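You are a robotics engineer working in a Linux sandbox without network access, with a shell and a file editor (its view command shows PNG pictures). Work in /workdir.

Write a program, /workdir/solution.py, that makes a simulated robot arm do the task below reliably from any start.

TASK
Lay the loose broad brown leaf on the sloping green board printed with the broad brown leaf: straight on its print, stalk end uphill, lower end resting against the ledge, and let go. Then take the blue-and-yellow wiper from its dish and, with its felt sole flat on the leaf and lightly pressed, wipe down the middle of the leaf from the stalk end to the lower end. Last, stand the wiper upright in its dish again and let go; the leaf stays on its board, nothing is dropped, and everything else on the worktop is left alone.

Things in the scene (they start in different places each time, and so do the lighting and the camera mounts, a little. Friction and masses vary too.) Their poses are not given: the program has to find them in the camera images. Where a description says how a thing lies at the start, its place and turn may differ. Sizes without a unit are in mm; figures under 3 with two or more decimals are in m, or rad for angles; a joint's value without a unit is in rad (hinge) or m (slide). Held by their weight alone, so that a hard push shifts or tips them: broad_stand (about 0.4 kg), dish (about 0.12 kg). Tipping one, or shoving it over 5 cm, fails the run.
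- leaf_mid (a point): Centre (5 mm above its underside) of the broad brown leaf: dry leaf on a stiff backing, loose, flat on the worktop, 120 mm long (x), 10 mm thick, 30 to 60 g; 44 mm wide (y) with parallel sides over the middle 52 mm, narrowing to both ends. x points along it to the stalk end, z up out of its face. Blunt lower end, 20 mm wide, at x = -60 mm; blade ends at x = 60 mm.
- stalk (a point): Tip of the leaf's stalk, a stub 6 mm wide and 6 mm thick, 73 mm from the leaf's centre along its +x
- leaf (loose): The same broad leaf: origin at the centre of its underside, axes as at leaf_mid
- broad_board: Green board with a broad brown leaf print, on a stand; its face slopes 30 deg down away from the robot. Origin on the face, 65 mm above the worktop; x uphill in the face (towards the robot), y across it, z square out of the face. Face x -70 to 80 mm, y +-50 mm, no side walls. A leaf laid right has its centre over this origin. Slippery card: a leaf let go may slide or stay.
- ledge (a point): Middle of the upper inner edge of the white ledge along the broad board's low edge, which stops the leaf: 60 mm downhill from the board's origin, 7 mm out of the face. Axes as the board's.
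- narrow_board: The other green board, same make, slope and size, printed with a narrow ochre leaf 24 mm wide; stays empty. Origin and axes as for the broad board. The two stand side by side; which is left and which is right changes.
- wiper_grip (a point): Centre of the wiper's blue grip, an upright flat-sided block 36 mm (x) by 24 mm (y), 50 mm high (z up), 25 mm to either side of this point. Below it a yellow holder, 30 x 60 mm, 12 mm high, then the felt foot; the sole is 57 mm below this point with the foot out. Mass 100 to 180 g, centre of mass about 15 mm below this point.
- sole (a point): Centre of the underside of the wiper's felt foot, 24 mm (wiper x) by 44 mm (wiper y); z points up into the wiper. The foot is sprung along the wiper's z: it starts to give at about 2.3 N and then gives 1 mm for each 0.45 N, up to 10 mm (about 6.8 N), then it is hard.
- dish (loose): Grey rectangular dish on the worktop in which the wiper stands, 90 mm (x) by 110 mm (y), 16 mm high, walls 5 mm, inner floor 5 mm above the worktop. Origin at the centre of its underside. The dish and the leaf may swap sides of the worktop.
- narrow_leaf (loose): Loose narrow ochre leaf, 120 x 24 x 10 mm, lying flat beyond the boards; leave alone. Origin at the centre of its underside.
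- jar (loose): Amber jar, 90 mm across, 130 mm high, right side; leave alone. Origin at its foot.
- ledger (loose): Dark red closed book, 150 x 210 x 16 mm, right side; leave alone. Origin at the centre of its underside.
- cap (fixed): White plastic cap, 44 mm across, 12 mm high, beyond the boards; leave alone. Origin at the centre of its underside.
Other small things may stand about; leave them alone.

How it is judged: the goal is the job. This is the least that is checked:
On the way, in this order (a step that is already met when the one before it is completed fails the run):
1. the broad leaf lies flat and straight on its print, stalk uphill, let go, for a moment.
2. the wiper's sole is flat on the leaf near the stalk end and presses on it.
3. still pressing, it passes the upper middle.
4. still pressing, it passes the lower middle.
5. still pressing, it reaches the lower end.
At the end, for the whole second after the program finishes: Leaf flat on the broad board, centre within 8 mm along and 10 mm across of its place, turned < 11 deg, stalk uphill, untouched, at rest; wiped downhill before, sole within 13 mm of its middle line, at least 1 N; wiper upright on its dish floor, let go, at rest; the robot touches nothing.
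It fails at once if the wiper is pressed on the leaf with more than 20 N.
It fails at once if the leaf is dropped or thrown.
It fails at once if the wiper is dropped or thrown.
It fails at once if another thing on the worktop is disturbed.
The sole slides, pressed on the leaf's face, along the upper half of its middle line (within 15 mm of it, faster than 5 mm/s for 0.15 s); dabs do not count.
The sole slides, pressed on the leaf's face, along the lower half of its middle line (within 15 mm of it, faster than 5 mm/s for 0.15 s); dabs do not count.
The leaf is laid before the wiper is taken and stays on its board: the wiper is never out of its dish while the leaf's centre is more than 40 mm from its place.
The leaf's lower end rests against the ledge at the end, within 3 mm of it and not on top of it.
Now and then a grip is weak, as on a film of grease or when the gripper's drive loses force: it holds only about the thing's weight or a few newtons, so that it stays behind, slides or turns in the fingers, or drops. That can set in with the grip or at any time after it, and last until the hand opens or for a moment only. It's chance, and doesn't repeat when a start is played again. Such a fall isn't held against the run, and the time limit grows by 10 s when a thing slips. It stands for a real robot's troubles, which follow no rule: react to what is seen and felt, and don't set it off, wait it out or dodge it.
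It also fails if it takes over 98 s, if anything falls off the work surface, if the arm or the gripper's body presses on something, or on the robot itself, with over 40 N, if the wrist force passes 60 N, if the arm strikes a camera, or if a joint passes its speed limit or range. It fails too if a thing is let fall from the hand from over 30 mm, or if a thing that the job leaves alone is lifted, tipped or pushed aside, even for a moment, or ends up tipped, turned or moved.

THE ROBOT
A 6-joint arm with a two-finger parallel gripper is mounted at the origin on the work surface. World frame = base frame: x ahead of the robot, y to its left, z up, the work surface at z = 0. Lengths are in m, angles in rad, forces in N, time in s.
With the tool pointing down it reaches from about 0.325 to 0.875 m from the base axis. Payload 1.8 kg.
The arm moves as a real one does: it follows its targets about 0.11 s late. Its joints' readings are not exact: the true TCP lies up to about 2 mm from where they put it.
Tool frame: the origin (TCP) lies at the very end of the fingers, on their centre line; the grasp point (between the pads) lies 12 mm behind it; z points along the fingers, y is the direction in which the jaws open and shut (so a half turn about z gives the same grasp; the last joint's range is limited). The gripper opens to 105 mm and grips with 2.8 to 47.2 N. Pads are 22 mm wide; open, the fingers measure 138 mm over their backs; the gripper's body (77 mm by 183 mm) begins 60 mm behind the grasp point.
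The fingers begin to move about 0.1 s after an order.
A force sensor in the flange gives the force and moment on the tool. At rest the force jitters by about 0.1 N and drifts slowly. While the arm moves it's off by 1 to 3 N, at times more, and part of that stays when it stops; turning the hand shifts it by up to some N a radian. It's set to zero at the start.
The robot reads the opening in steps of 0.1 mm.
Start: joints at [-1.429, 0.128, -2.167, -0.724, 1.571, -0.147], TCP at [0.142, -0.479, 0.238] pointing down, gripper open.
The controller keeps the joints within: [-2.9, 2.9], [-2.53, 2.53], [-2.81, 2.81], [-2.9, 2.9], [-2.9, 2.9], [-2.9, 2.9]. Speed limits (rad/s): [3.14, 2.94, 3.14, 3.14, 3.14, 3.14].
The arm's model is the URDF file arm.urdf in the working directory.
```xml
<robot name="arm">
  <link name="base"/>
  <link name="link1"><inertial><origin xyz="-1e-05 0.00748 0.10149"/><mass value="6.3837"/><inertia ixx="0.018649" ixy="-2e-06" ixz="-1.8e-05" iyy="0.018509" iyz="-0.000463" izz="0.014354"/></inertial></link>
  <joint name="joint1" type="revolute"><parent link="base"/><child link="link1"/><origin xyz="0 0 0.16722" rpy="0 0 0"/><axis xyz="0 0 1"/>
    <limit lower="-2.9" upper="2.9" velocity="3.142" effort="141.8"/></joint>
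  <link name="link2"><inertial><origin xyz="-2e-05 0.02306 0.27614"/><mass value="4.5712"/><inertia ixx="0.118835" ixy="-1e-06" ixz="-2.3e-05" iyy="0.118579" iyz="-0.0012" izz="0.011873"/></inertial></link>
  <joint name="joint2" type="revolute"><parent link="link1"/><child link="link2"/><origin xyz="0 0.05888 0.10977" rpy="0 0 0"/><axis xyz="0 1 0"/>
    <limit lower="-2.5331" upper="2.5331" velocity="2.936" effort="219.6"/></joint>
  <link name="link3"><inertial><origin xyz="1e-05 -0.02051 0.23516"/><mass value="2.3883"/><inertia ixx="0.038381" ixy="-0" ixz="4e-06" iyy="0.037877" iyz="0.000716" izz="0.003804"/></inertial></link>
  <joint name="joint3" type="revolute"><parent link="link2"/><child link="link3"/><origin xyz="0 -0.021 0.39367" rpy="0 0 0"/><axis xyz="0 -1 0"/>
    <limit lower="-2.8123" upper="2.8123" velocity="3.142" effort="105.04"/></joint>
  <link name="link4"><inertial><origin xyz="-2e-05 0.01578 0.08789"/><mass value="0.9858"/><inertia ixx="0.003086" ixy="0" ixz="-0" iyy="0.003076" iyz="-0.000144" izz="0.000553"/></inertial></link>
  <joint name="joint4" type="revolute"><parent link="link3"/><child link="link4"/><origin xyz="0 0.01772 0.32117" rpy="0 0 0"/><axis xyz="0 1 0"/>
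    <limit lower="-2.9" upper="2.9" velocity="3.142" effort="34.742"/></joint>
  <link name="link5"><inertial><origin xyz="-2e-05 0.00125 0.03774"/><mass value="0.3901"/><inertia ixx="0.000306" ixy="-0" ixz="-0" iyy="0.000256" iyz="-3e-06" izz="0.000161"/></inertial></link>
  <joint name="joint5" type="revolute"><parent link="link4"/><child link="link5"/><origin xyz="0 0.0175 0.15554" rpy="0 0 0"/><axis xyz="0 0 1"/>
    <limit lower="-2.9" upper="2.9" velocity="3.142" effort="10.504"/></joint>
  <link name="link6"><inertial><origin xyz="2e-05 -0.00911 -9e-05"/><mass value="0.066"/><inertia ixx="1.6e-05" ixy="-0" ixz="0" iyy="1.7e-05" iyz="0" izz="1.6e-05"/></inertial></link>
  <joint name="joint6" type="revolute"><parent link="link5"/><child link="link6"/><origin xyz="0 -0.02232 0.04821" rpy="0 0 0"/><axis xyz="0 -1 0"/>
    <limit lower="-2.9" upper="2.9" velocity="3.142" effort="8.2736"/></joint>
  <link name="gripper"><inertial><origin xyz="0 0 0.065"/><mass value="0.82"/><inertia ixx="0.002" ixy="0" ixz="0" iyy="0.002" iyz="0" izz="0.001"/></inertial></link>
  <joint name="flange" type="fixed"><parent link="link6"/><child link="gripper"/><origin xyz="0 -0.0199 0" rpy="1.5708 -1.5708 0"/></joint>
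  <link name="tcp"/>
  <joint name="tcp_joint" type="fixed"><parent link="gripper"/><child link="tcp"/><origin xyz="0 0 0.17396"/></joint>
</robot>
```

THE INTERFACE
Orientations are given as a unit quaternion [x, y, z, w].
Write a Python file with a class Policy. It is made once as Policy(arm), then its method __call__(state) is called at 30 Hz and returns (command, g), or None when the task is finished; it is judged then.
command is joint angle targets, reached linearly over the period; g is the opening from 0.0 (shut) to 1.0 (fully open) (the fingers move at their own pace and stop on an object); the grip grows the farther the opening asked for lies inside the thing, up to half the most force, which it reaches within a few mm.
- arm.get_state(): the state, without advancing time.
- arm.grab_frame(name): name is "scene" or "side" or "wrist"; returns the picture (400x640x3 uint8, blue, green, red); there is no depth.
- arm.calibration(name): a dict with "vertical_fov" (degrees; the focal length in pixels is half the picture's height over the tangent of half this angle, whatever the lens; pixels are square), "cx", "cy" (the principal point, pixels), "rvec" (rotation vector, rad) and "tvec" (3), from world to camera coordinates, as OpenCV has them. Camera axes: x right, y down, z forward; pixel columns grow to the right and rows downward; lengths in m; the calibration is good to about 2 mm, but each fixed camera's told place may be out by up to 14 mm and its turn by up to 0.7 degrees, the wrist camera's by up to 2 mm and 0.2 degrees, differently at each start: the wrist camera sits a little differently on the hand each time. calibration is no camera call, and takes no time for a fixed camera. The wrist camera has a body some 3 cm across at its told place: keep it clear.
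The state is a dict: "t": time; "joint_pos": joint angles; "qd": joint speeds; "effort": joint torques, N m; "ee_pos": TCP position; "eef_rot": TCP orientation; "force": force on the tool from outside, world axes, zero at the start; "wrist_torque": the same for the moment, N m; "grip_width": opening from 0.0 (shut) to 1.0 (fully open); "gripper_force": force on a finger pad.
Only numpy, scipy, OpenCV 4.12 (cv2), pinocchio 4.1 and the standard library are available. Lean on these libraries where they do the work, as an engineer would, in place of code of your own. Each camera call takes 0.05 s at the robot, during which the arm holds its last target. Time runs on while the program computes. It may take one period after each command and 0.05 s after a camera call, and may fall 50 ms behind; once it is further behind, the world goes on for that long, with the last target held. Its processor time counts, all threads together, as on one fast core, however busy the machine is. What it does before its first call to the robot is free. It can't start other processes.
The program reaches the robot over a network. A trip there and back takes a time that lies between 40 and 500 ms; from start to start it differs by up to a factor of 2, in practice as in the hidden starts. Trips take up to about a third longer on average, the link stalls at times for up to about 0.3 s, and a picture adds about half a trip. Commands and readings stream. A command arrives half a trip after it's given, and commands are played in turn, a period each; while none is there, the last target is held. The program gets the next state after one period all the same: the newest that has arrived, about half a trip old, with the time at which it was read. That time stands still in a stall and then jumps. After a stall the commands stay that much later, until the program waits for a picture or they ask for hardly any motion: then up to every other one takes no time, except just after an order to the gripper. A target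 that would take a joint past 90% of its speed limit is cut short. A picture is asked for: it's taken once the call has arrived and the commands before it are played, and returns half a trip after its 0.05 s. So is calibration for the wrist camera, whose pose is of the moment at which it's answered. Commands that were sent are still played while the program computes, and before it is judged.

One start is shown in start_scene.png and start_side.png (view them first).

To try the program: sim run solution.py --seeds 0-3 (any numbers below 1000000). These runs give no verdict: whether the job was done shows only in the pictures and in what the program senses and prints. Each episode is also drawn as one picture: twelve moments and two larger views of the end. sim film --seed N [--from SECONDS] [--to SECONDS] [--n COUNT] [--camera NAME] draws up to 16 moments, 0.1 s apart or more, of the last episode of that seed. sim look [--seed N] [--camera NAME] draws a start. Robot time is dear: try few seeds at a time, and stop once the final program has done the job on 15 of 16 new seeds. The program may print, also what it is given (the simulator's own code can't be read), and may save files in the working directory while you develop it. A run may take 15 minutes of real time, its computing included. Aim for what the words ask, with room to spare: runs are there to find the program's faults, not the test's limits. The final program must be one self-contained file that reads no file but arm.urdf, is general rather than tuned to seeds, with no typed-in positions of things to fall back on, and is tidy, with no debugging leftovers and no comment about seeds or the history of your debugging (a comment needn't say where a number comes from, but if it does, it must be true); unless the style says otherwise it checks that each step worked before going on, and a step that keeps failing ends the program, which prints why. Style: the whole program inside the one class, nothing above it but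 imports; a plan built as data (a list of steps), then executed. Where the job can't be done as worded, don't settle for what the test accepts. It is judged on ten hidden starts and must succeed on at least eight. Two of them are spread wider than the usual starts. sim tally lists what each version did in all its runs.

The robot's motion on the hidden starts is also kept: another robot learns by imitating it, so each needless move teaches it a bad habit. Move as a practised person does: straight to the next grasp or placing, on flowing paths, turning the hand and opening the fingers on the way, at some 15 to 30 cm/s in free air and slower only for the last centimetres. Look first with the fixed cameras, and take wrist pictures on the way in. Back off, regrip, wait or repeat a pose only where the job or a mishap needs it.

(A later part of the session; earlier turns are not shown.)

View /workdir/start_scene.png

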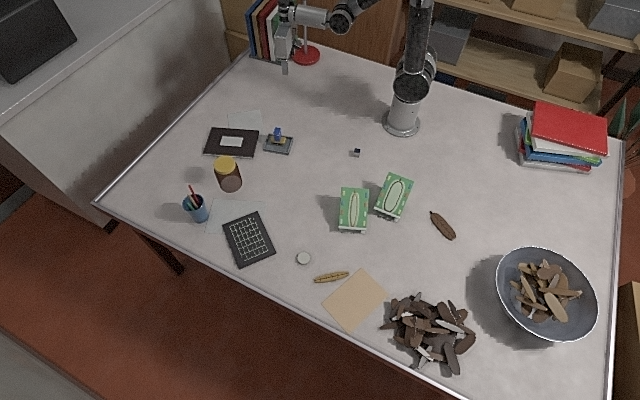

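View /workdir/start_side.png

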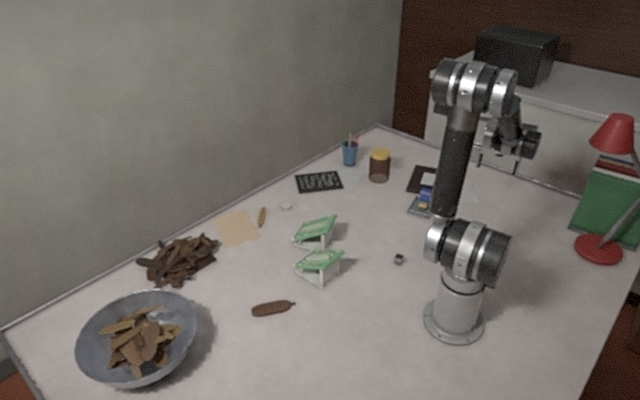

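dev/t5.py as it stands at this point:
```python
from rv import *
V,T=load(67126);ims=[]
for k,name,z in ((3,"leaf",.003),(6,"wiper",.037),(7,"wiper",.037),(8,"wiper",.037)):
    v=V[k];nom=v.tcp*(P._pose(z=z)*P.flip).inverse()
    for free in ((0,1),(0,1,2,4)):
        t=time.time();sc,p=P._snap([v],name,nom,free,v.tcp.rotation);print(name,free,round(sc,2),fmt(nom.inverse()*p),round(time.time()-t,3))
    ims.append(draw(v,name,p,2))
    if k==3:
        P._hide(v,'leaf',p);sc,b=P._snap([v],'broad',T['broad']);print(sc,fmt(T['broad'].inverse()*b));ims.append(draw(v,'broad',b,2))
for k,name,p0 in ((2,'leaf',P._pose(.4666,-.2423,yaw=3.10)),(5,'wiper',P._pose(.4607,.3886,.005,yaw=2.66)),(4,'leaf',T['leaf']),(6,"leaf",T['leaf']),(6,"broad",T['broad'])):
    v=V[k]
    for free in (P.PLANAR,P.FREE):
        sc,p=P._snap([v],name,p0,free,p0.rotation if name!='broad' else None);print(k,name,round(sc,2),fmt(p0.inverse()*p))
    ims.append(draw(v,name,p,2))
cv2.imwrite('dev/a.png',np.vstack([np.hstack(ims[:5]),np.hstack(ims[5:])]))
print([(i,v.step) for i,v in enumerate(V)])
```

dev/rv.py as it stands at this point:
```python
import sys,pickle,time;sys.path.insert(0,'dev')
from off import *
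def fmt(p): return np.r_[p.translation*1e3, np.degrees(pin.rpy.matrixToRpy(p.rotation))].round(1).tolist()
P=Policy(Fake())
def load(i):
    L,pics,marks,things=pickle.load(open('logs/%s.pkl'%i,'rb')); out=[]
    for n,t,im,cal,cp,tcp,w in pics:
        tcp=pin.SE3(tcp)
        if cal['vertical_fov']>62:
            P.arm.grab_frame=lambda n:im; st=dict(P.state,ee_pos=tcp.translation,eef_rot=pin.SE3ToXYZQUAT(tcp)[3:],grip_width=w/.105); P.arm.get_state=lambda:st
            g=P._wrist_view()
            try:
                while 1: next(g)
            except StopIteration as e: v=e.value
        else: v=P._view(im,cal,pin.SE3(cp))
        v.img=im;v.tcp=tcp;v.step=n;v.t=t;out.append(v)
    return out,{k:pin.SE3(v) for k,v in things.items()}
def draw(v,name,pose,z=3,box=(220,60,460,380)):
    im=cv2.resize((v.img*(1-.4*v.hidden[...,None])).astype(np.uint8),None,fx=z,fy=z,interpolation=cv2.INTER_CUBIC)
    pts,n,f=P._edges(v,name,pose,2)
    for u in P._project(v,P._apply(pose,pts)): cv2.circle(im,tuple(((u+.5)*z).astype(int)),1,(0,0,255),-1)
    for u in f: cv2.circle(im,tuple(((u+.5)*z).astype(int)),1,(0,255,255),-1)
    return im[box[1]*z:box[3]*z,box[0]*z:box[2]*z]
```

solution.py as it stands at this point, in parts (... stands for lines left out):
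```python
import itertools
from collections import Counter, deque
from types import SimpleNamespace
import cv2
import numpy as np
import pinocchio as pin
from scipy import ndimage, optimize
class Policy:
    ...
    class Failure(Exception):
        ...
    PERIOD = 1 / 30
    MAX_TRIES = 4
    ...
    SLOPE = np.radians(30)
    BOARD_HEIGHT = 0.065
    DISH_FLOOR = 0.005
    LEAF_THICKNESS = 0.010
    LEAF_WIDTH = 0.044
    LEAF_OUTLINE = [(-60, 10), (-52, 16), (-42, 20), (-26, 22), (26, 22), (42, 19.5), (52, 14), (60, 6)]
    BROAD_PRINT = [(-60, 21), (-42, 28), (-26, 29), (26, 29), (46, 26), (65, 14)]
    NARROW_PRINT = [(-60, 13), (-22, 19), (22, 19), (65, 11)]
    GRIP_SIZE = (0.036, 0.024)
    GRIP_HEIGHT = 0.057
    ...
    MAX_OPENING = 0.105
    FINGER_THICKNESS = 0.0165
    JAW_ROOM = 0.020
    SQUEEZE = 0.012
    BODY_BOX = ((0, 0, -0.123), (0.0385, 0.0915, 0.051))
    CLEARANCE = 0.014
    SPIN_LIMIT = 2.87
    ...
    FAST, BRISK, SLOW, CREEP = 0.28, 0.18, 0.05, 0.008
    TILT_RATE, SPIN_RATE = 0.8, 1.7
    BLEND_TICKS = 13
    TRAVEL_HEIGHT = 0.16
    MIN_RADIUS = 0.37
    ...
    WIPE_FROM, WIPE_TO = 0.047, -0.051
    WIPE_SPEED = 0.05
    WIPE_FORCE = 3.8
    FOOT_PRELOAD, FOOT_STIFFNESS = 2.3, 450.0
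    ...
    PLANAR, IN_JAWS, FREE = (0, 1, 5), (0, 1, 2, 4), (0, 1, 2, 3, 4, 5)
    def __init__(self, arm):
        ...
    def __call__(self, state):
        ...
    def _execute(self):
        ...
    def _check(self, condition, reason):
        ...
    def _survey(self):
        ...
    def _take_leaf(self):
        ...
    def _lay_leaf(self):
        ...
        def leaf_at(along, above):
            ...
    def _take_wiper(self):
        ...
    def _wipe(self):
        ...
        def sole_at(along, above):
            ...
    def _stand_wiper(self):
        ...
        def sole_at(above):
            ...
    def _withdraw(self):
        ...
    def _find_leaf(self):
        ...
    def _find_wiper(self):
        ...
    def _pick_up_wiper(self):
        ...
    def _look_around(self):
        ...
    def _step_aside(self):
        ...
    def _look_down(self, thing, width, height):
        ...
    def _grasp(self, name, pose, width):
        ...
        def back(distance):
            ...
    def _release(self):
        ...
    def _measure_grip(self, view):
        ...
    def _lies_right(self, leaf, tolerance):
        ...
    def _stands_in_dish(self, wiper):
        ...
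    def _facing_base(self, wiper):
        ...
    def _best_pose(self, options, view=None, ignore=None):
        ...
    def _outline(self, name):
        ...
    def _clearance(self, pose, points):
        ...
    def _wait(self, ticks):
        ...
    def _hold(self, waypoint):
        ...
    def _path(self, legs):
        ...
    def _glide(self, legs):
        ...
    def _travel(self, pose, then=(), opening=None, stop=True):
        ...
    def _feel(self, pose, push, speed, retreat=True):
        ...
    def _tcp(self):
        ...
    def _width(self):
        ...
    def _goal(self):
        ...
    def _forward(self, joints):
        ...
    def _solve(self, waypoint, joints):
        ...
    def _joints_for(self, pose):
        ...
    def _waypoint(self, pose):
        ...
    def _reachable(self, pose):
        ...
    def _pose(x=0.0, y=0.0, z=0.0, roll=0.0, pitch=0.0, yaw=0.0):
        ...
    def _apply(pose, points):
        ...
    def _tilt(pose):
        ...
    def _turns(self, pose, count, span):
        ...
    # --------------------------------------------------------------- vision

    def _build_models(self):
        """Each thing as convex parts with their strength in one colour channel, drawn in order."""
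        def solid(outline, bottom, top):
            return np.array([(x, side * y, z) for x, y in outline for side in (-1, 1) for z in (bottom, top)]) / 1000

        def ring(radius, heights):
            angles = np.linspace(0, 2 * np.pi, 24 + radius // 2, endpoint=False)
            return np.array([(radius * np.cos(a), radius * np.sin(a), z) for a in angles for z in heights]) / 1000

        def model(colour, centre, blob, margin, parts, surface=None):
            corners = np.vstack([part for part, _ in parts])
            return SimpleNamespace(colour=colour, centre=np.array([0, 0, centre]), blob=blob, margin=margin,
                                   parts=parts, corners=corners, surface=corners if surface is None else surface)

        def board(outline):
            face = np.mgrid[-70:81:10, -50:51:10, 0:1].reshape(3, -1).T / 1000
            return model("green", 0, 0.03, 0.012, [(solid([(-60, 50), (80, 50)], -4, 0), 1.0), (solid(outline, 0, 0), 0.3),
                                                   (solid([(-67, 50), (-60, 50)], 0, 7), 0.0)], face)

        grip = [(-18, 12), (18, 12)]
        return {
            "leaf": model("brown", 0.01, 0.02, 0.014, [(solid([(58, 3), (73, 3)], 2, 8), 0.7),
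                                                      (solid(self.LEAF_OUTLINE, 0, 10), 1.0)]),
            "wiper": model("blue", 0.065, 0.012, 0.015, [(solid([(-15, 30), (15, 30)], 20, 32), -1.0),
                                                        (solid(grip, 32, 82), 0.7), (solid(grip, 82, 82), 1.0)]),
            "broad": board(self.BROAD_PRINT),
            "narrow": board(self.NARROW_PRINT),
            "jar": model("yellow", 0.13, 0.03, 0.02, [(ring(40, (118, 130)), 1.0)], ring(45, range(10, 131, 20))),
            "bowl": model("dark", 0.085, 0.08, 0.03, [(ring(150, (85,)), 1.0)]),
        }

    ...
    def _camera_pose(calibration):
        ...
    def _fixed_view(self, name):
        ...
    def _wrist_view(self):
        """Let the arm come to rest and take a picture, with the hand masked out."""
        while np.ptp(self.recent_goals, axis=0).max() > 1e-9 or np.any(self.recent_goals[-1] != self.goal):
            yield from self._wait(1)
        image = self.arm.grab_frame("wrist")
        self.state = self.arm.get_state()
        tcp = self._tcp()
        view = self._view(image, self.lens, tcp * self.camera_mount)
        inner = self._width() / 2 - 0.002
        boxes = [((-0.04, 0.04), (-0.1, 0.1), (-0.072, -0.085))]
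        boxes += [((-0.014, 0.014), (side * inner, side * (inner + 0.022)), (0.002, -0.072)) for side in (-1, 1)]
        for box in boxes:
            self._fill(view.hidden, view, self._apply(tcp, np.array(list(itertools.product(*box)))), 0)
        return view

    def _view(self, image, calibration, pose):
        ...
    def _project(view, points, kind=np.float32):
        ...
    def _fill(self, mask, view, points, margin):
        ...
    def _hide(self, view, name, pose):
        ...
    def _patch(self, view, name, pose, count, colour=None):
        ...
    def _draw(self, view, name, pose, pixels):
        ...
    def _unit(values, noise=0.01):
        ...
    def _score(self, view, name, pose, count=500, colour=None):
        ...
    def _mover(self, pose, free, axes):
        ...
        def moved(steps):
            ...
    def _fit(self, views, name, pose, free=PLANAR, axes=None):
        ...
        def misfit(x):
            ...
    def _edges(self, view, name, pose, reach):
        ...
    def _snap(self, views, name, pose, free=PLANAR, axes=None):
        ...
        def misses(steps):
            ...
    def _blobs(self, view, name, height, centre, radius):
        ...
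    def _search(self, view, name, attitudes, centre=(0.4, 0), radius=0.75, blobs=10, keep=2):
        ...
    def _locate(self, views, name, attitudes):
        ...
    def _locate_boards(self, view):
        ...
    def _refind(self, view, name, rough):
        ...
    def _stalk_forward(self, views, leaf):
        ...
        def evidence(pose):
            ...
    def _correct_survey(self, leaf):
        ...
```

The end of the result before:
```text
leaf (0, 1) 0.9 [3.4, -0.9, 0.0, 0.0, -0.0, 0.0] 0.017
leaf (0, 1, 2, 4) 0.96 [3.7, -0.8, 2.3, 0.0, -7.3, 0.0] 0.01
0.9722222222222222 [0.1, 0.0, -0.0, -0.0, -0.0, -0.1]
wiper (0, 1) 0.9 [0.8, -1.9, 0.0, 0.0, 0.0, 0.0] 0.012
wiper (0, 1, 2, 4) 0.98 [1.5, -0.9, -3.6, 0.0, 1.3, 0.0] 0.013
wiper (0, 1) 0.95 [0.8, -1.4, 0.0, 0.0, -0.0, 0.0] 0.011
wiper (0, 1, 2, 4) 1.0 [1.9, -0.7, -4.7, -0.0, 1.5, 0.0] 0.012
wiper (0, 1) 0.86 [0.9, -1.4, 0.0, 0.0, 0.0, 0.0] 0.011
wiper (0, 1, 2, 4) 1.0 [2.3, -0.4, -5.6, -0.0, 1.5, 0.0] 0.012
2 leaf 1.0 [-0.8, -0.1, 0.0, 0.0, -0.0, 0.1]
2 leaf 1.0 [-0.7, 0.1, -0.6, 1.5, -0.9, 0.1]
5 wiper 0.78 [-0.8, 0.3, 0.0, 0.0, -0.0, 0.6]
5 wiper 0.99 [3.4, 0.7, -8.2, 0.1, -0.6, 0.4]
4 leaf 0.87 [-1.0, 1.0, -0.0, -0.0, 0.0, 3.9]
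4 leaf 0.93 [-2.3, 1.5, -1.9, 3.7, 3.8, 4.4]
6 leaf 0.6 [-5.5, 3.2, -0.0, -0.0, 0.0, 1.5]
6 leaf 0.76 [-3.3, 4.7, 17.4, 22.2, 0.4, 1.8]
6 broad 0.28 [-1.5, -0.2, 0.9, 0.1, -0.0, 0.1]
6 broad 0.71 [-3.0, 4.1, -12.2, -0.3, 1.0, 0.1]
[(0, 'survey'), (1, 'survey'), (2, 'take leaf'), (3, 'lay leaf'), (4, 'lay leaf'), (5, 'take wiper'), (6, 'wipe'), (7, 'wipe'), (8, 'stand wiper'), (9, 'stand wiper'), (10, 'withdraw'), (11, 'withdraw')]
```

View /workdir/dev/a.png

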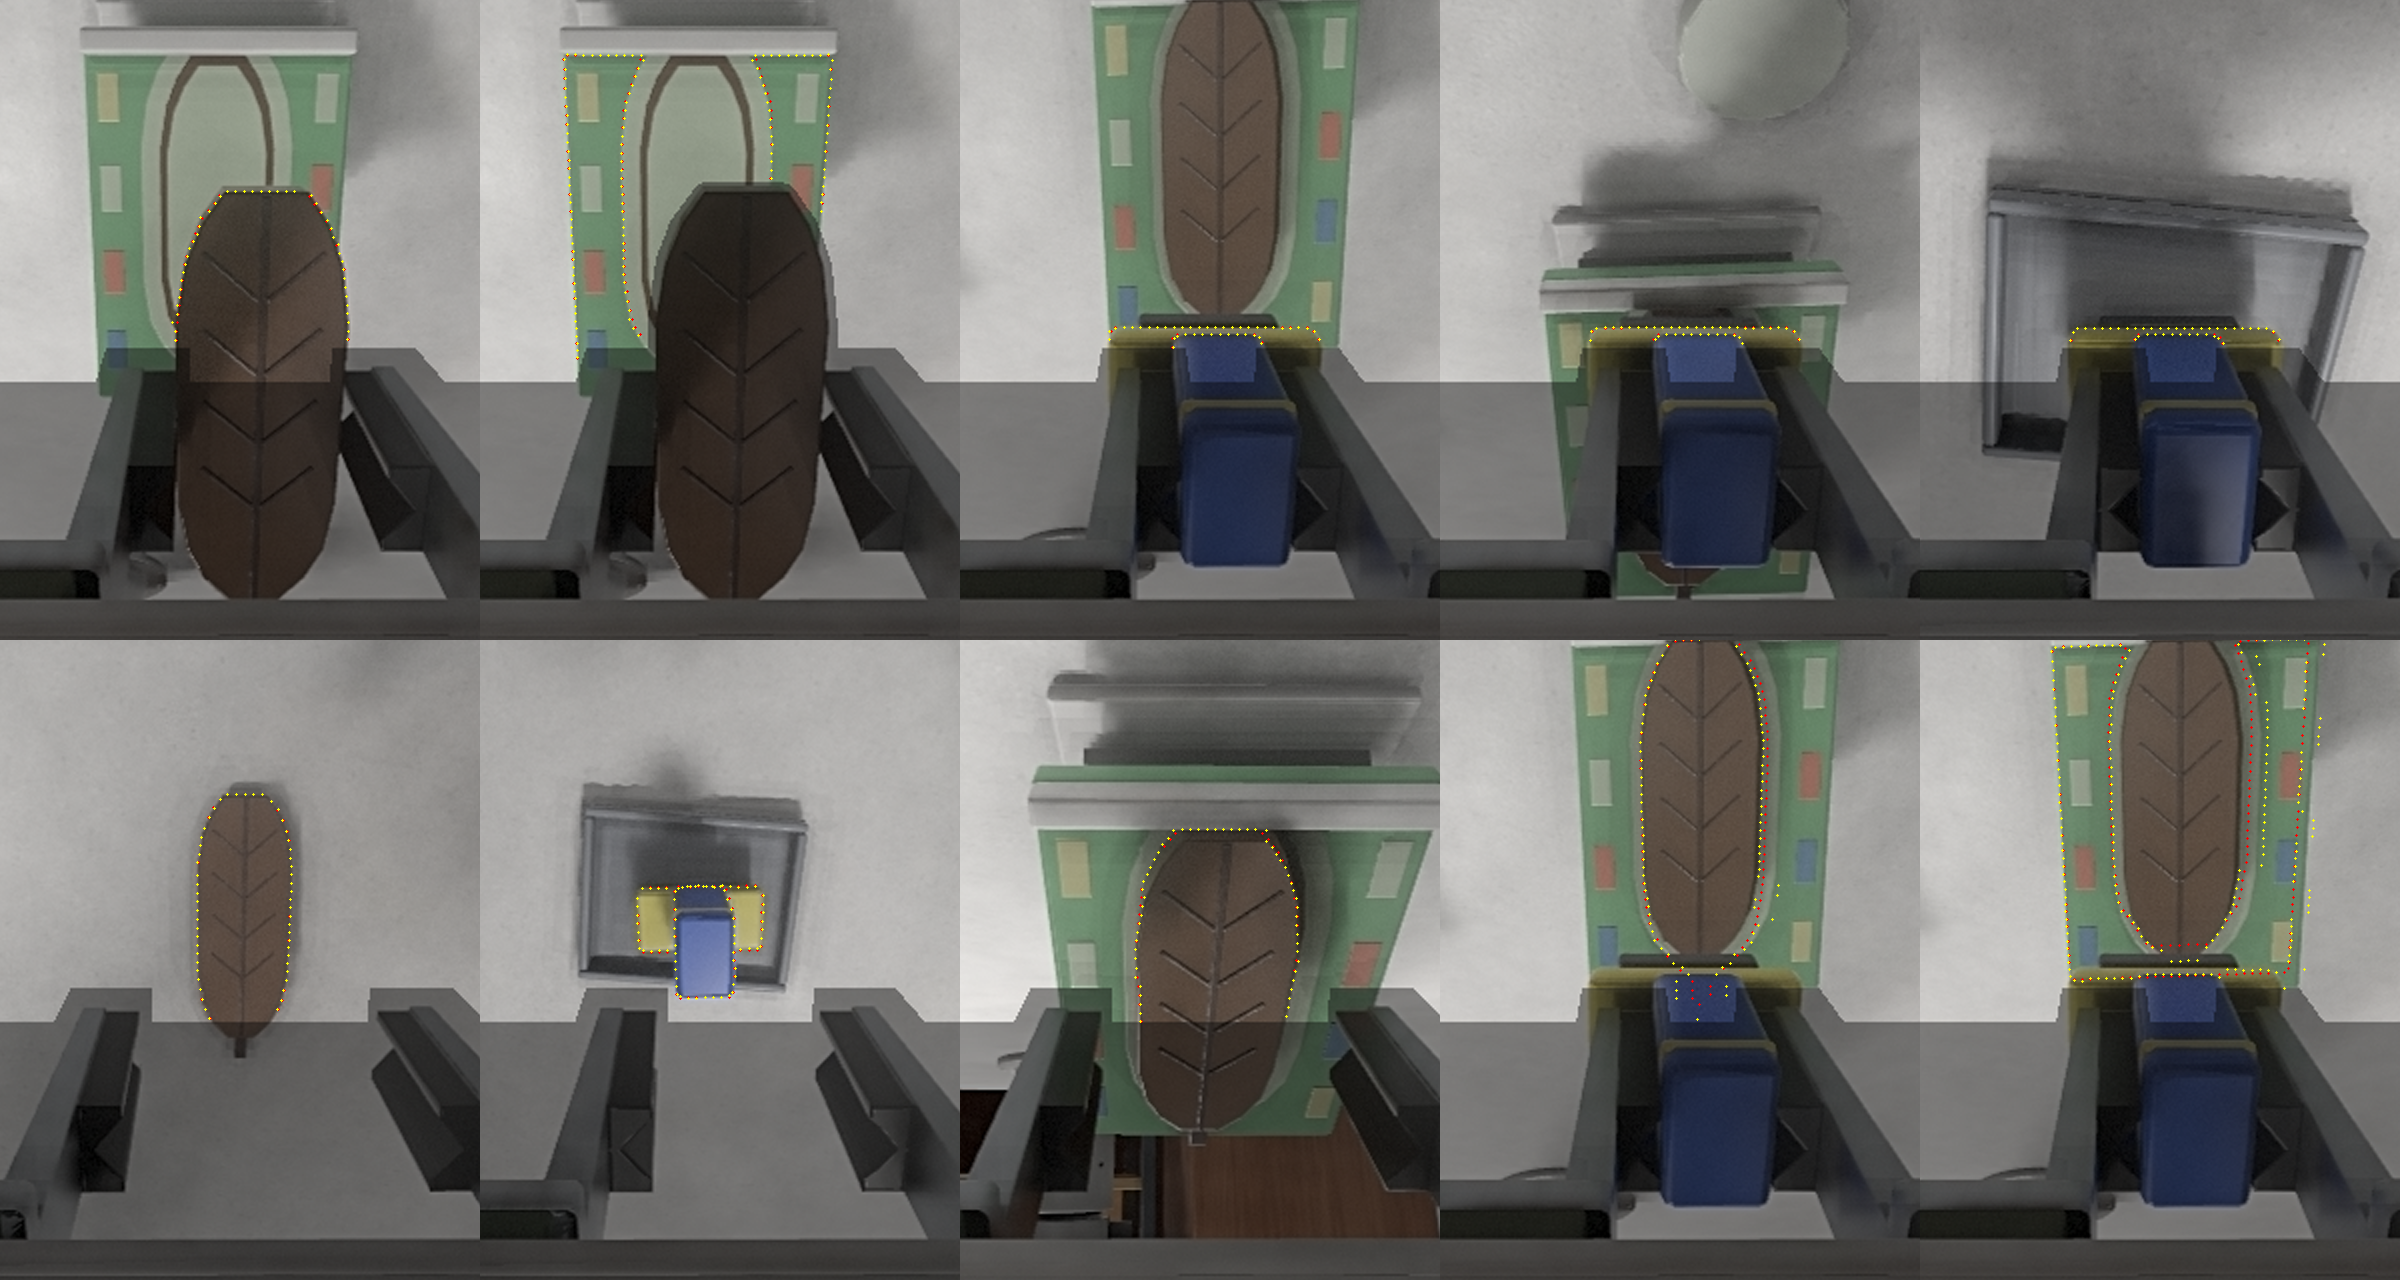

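```bash
cd /workdir; python3 - <<'E'
s=open('solution.py').read()
s=s.replace('''        boxes = [((-0.04, 0.04), (-0.1, 0.1), (-0.072, -0.085))]
        boxes += [((-0.014, 0.014), (side * inner, side * (inner + 0.022)), (0.002, -0.072)) for side in (-1, 1)]
''','''        boxes = [((-0.04, 0.004), (-0.12, 0.12), (-0.072, -0.08))]
        for side in (-1, 1):
            boxes.append(((-0.013, 0.013), (side * inner, side * (inner + 0.018)), (0.001, -0.072)))
            boxes.append(((-0.013, 0.015), (side * (inner + 0.012), side * 0.12), (-0.066, -0.072)))
''').replace("inner = self._width() / 2 - 0.002","inner = self._width() / 2 - 0.001")
s=s.replace('''        def ring(radius''','''        def block(x, y, bottom, top, bevel=2.0):
            face = [(side * (x - bevel), y - bevel) for side in (-1, 1)]
            waist = [(side * (x - cut), y - bevel + cut) for side in (-1, 1) for cut in (0, bevel)]
            return np.vstack([solid(face, bottom, top), solid(waist, bottom + bevel, top - bevel)])

        def ring(radius''')
s=s.replace('''        grip = [(-18, 12), (18, 12)]
''','').replace('''[(solid([(-15, 30), (15, 30)], 20, 32), -1.0),
                                                        (solid(grip, 32, 82), 0.7), (solid(grip, 82, 82), 1.0)]),''','''[(block(15, 30, 20, 32), -1.0), (block(18, 12, 32, 82), 1.0)]),''')
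open('solution.py','w').write(s)
E
python3 dev/t5.py
cat > dev/t6.py <<'E'
from rv import *
for f in ('71526','89850'):
  pics,log,fx=pickle.load(open(f'data/p1_{f}.pkl','rb'))
  for tag,im,st,c,st2,q in pics[1:]:
    T=pin.XYZQUATToSE3(np.r_[st['ee_pos'],st['eef_rot']]);v=P._view(im,c,T*P.camera_mount)
    name={'leaf':'leaf','boar':'broad','wipe':'wiper'}[tag[:4]]
    base={'leaf':P._turns(P._pose(),8,6.28),'wiper':P._turns(P._pose(z=.005),8,3.14),'broad':P._turns(P._pose(z=.065,pitch=-P.SLOPE,yaw=2.8),3,1)}[name]
    r=P._search(v,name,base,T.translation,.2,blobs=3,keep=2)[0]
    if name=='broad' and r[0]<.85: name='narrow'; r=P._fit([v],name,r[1])
    sc,p=P._snap([v],name,r[1]);s2,p2=P._snap([v],name,p,P.FREE,p.rotation)
    print(tag,name,round(r[0],2),round(sc,2),fmt(p),'free',round(s2,2),fmt(p.inverse()*p2),'qd %.3f'%abs(st['qd']).max())
E
python3 dev/t6.py
```

View /workdir/dev/a.png

```text
leaf (0, 1) 0.91 [3.4, -1.0, 0.0, 0.0, -0.0, 0.0] 0.012
leaf (0, 1, 2, 4) 0.94 [3.7, -0.6, -1.6, 0.0, -0.4, 0.0] 0.011
0.9735099337748344 [0.1, 0.0, -0.0, -0.0, -0.0, -0.1]
wiper (0, 1) 1.0 [0.0, -1.0, 0.0, 0.0, 0.0, 0.0] 0.009
wiper (0, 1, 2, 4) 1.0 [-0.3, -0.9, -0.5, 0.0, 0.8, 0.0] 0.011
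wiper (0, 1) 0.96 [0.0, -1.0, -0.0, 0.0, -0.0, 0.0] 0.01
wiper (0, 1, 2, 4) 0.92 [-0.1, -0.8, -1.0, 0.0, 0.9, 0.0] 0.01
wiper (0, 1) 0.98 [0.2, -0.9, 0.0, 0.0, 0.0, 0.0] 0.008
wiper (0, 1, 2, 4) 1.0 [-0.2, -0.9, -0.5, 0.0, 1.0, 0.0] 0.008
2 leaf 1.0 [-0.7, -0.1, 0.0, 0.0, -0.0, 0.1]
2 leaf 1.0 [-0.8, 0.2, -0.3, 2.1, -1.1, 0.1]
5 wiper 1.0 [0.3, 0.3, 0.0, 0.0, -0.0, 0.3]
5 wiper 1.0 [1.5, 0.6, -4.6, 0.1, 0.4, 0.4]
4 leaf 0.76 [-1.0, 0.5, -0.0, -0.0, 0.0, 2.5]
4 leaf 0.8 [-0.6, 0.5, -1.2, -1.4, 0.7, 2.1]
6 leaf 0.6 [-5.5, 3.2, -0.0, -0.0, 0.0, 1.5]
6 leaf 0.76 [-3.3, 4.7, 17.4, 22.2, 0.4, 1.8]
6 broad 0.87 [-1.4, 4.7, 0.8, 0.0, -0.0, 0.0]
6 broad 0.7 [-3.1, 4.1, -12.2, -0.2, 0.9, 0.1]
[(0, 'survey'), (1, 'survey'), (2, 'take leaf'), (3, 'lay leaf'), (4, 'lay leaf'), (5, 'take wiper'), (6, 'wipe'), (7, 'wipe'), (8, 'stand wiper'), (9, 'stand wiper'), (10, 'withdraw'), (11, 'withdraw')]
leaf_now leaf 0.95 0.8 [466.6, -238.4, 0.0, 0.0, 0.0, -179.8] free 1.0 [0.2, 0.4, -9.9, 1.6, -0.5, -0.2] qd 0.236
leaf leaf 0.98 1.0 [465.0, -242.7, 0.0, 0.0, -0.0, 177.5] free 1.0 [-0.3, 0.2, 2.1, 3.2, -0.5, -0.0] qd 0.024
leaf_now leaf 0.95 0.76 [463.9, -240.9, 0.0, 0.0, -0.0, 177.9] free 1.0 [0.2, 1.0, -6.9, 2.9, -0.7, -0.4] qd 0.163
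leaf leaf 0.95 0.8 [466.5, -242.6, 0.0, 0.0, 0.0, -2.5] free 0.83 [-0.1, 0.2, -1.0, 4.7, 2.1, -0.3] qd 0.002
board_now broad 0.89 0.96 [606.4, -38.8, 65.0, 0.0, -30.0, -172.7] free 0.95 [-0.4, 0.1, -1.2, 0.2, -1.0, -0.0] qd 0.147
board broad 0.89 0.97 [605.5, -42.2, 65.0, 0.0, -30.0, -172.6] free 0.97 [-0.1, -0.0, -0.6, 0.3, -0.3, -0.0] qd 0.005
board_now narrow 0.8 0.48 [611.8, -41.3, 65.0, 0.0, -30.0, -172.6] free 0.91 [0.2, 0.1, -7.2, 0.2, -0.1, 0.0] qd 0.113
board narrow 0.8 0.92 [604.7, -42.0, 65.0, 0.0, -30.0, -172.6] free 0.91 [0.1, -0.0, -1.0, 0.2, 0.1, -0.0] qd 0.001
board_now narrow 0.91 0.93 [464.4, 169.6, 65.0, -0.0, -30.0, 173.9] free 0.93 [-0.1, 0.1, -0.9, -0.2, 0.2, 0.0] qd 0.028
board narrow 0.91 0.94 [466.7, 167.1, 65.0, 0.0, -30.0, 173.8] free 0.93 [-0.0, 0.1, -0.6, -0.2, 0.3, 0.0] qd 0.004
board_now narrow 0.89 0.65 [474.7, 166.4, 65.0, -0.0, -30.0, 173.8] free 0.94 [0.0, 0.7, -5.5, 0.0, 0.3, 0.0] qd 0.080
board narrow 0.91 0.94 [466.5, 166.8, 65.0, -0.0, -30.0, 173.7] free 0.94 [0.1, 0.1, -0.4, 0.0, 0.4, 0.0] qd 0.009
wiper_now wiper 0.93 0.95 [458.0, 391.6, 5.0, 0.0, -0.0, 153.3] free 0.93 [0.6, 1.0, -5.8, 0.1, 1.1, -0.1] qd 0.055
wiper wiper 0.92 0.98 [459.6, 387.3, 5.0, 0.0, -0.0, 153.9] free 0.98 [0.9, 0.8, -2.9, 0.3, -0.3, -0.3] qd 0.009
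wiper_now wiper 0.87 0.74 [461.4, 387.5, 5.0, 0.0, -0.0, 153.7] free 0.99 [2.0, 2.6, -9.5, 0.3, 0.2, -0.5] qd 0.096
wiper wiper 0.89 0.97 [460.0, 387.1, 5.0, 0.0, -0.0, 153.5] free 0.97 [0.6, 0.8, -2.3, 0.2, 0.1, -0.5] qd 0.001
wiper_now wiper 0.97 0.93 [531.3, -375.8, 5.0, 0.0, -0.0, 18.4] free 0.91 [-0.8, -1.1, -8.4, -0.3, -0.3, 0.0] qd 0.161
wiper wiper 0.98 0.89 [528.2, -372.4, 5.0, 0.0, -0.0, 17.0] free 0.91 [0.0, -0.3, -1.8, -0.2, -0.3, -0.1] qd 0.023
wiper_now wiper 0.97 0.65 [527.9, -368.2, 5.0, 0.0, -0.0, 16.8] free 0.94 [-2.1, -0.7, -9.9, 0.1, 0.4, 0.1] qd 0.103
wiper wiper 0.98 0.94 [527.7, -370.3, 5.0, 0.0, -0.0, 16.9] free 0.93 [-0.6, -0.1, -2.1, -0.1, 0.2, 0.1] qd 0.007
board_now narrow 0.88 0.9 [524.6, -167.8, 65.0, -0.0, -30.0, 179.4] free 0.91 [-0.1, -0.0, -1.4, 0.2, -1.0, 0.1] qd 0.100
board narrow 0.89 0.88 [526.6, -172.6, 65.0, 0.0, -30.0, 179.3] free 0.88 [0.3, 0.0, -1.3, 0.1, -0.0, 0.1] qd 0.013
board_now narrow 0.89 0.63 [532.7, -172.0, 65.0, 0.0, -30.0, 179.2] free 0.93 [-0.4, 0.5, -6.0, -0.2, -0.5, 0.1] qd 0.070
board narrow 0.91 0.91 [525.5, -173.4, 65.0, -0.0, -30.0, 179.3] free 0.93 [-0.0, -0.0, 1.2, -0.1, 0.1, -0.1] qd 0.021
board_now narrow 0.89 0.83 [524.7, -167.8, 65.0, -0.0, -30.0, 179.2] free 0.84 [0.1, -1.2, 1.1, 0.6, 0.5, 0.1] qd 0.061
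board narrow 0.9 0.76 [525.5, -173.2, 65.0, 0.0, -30.0, 179.1] free 0.76 [0.0, -0.7, 0.2, 0.8, 0.2, 0.1] qd 0.002
board_now narrow 0.79 0.77 [533.5, -169.4, 65.0, 0.0, -30.0, 178.7] free 0.84 [-1.3, -10.2, 16.5, -5.8, -1.1, -0.3] qd 0.069
board narrow 0.72 0.67 [533.9, -170.0, 65.0, 0.0, -30.0, 178.9] free 0.81 [-1.2, -7.9, 13.2, -4.6, -0.4, -0.1] qd 0.003
leaf_now leaf 0.96 0.91 [504.8, 423.6, 0.0, 0.0, -0.0, 110.2] free 0.93 [-3.1, -1.7, 9.2, -9.3, -3.7, 0.4] qd 0.049
leaf leaf 0.95 0.6 [505.1, 419.7, 0.0, 0.0, 0.0, -69.6] free 0.9 [1.9, -0.5, 10.7, -8.3, -3.1, 0.4] qd 0.006
leaf_now leaf 0.93 0.76 [504.4, 419.1, 0.0, 0.0, 0.0, -69.8] free 0.76 [-0.0, 0.0, 0.2, 0.3, 0.2, -0.0] qd 0.052
leaf leaf 0.93 0.74 [504.3, 420.1, 0.0, 0.0, 0.0, -69.8] free 0.77 [1.1, -0.4, 2.0, -3.9, 3.0, -0.2] qd 0.004
```

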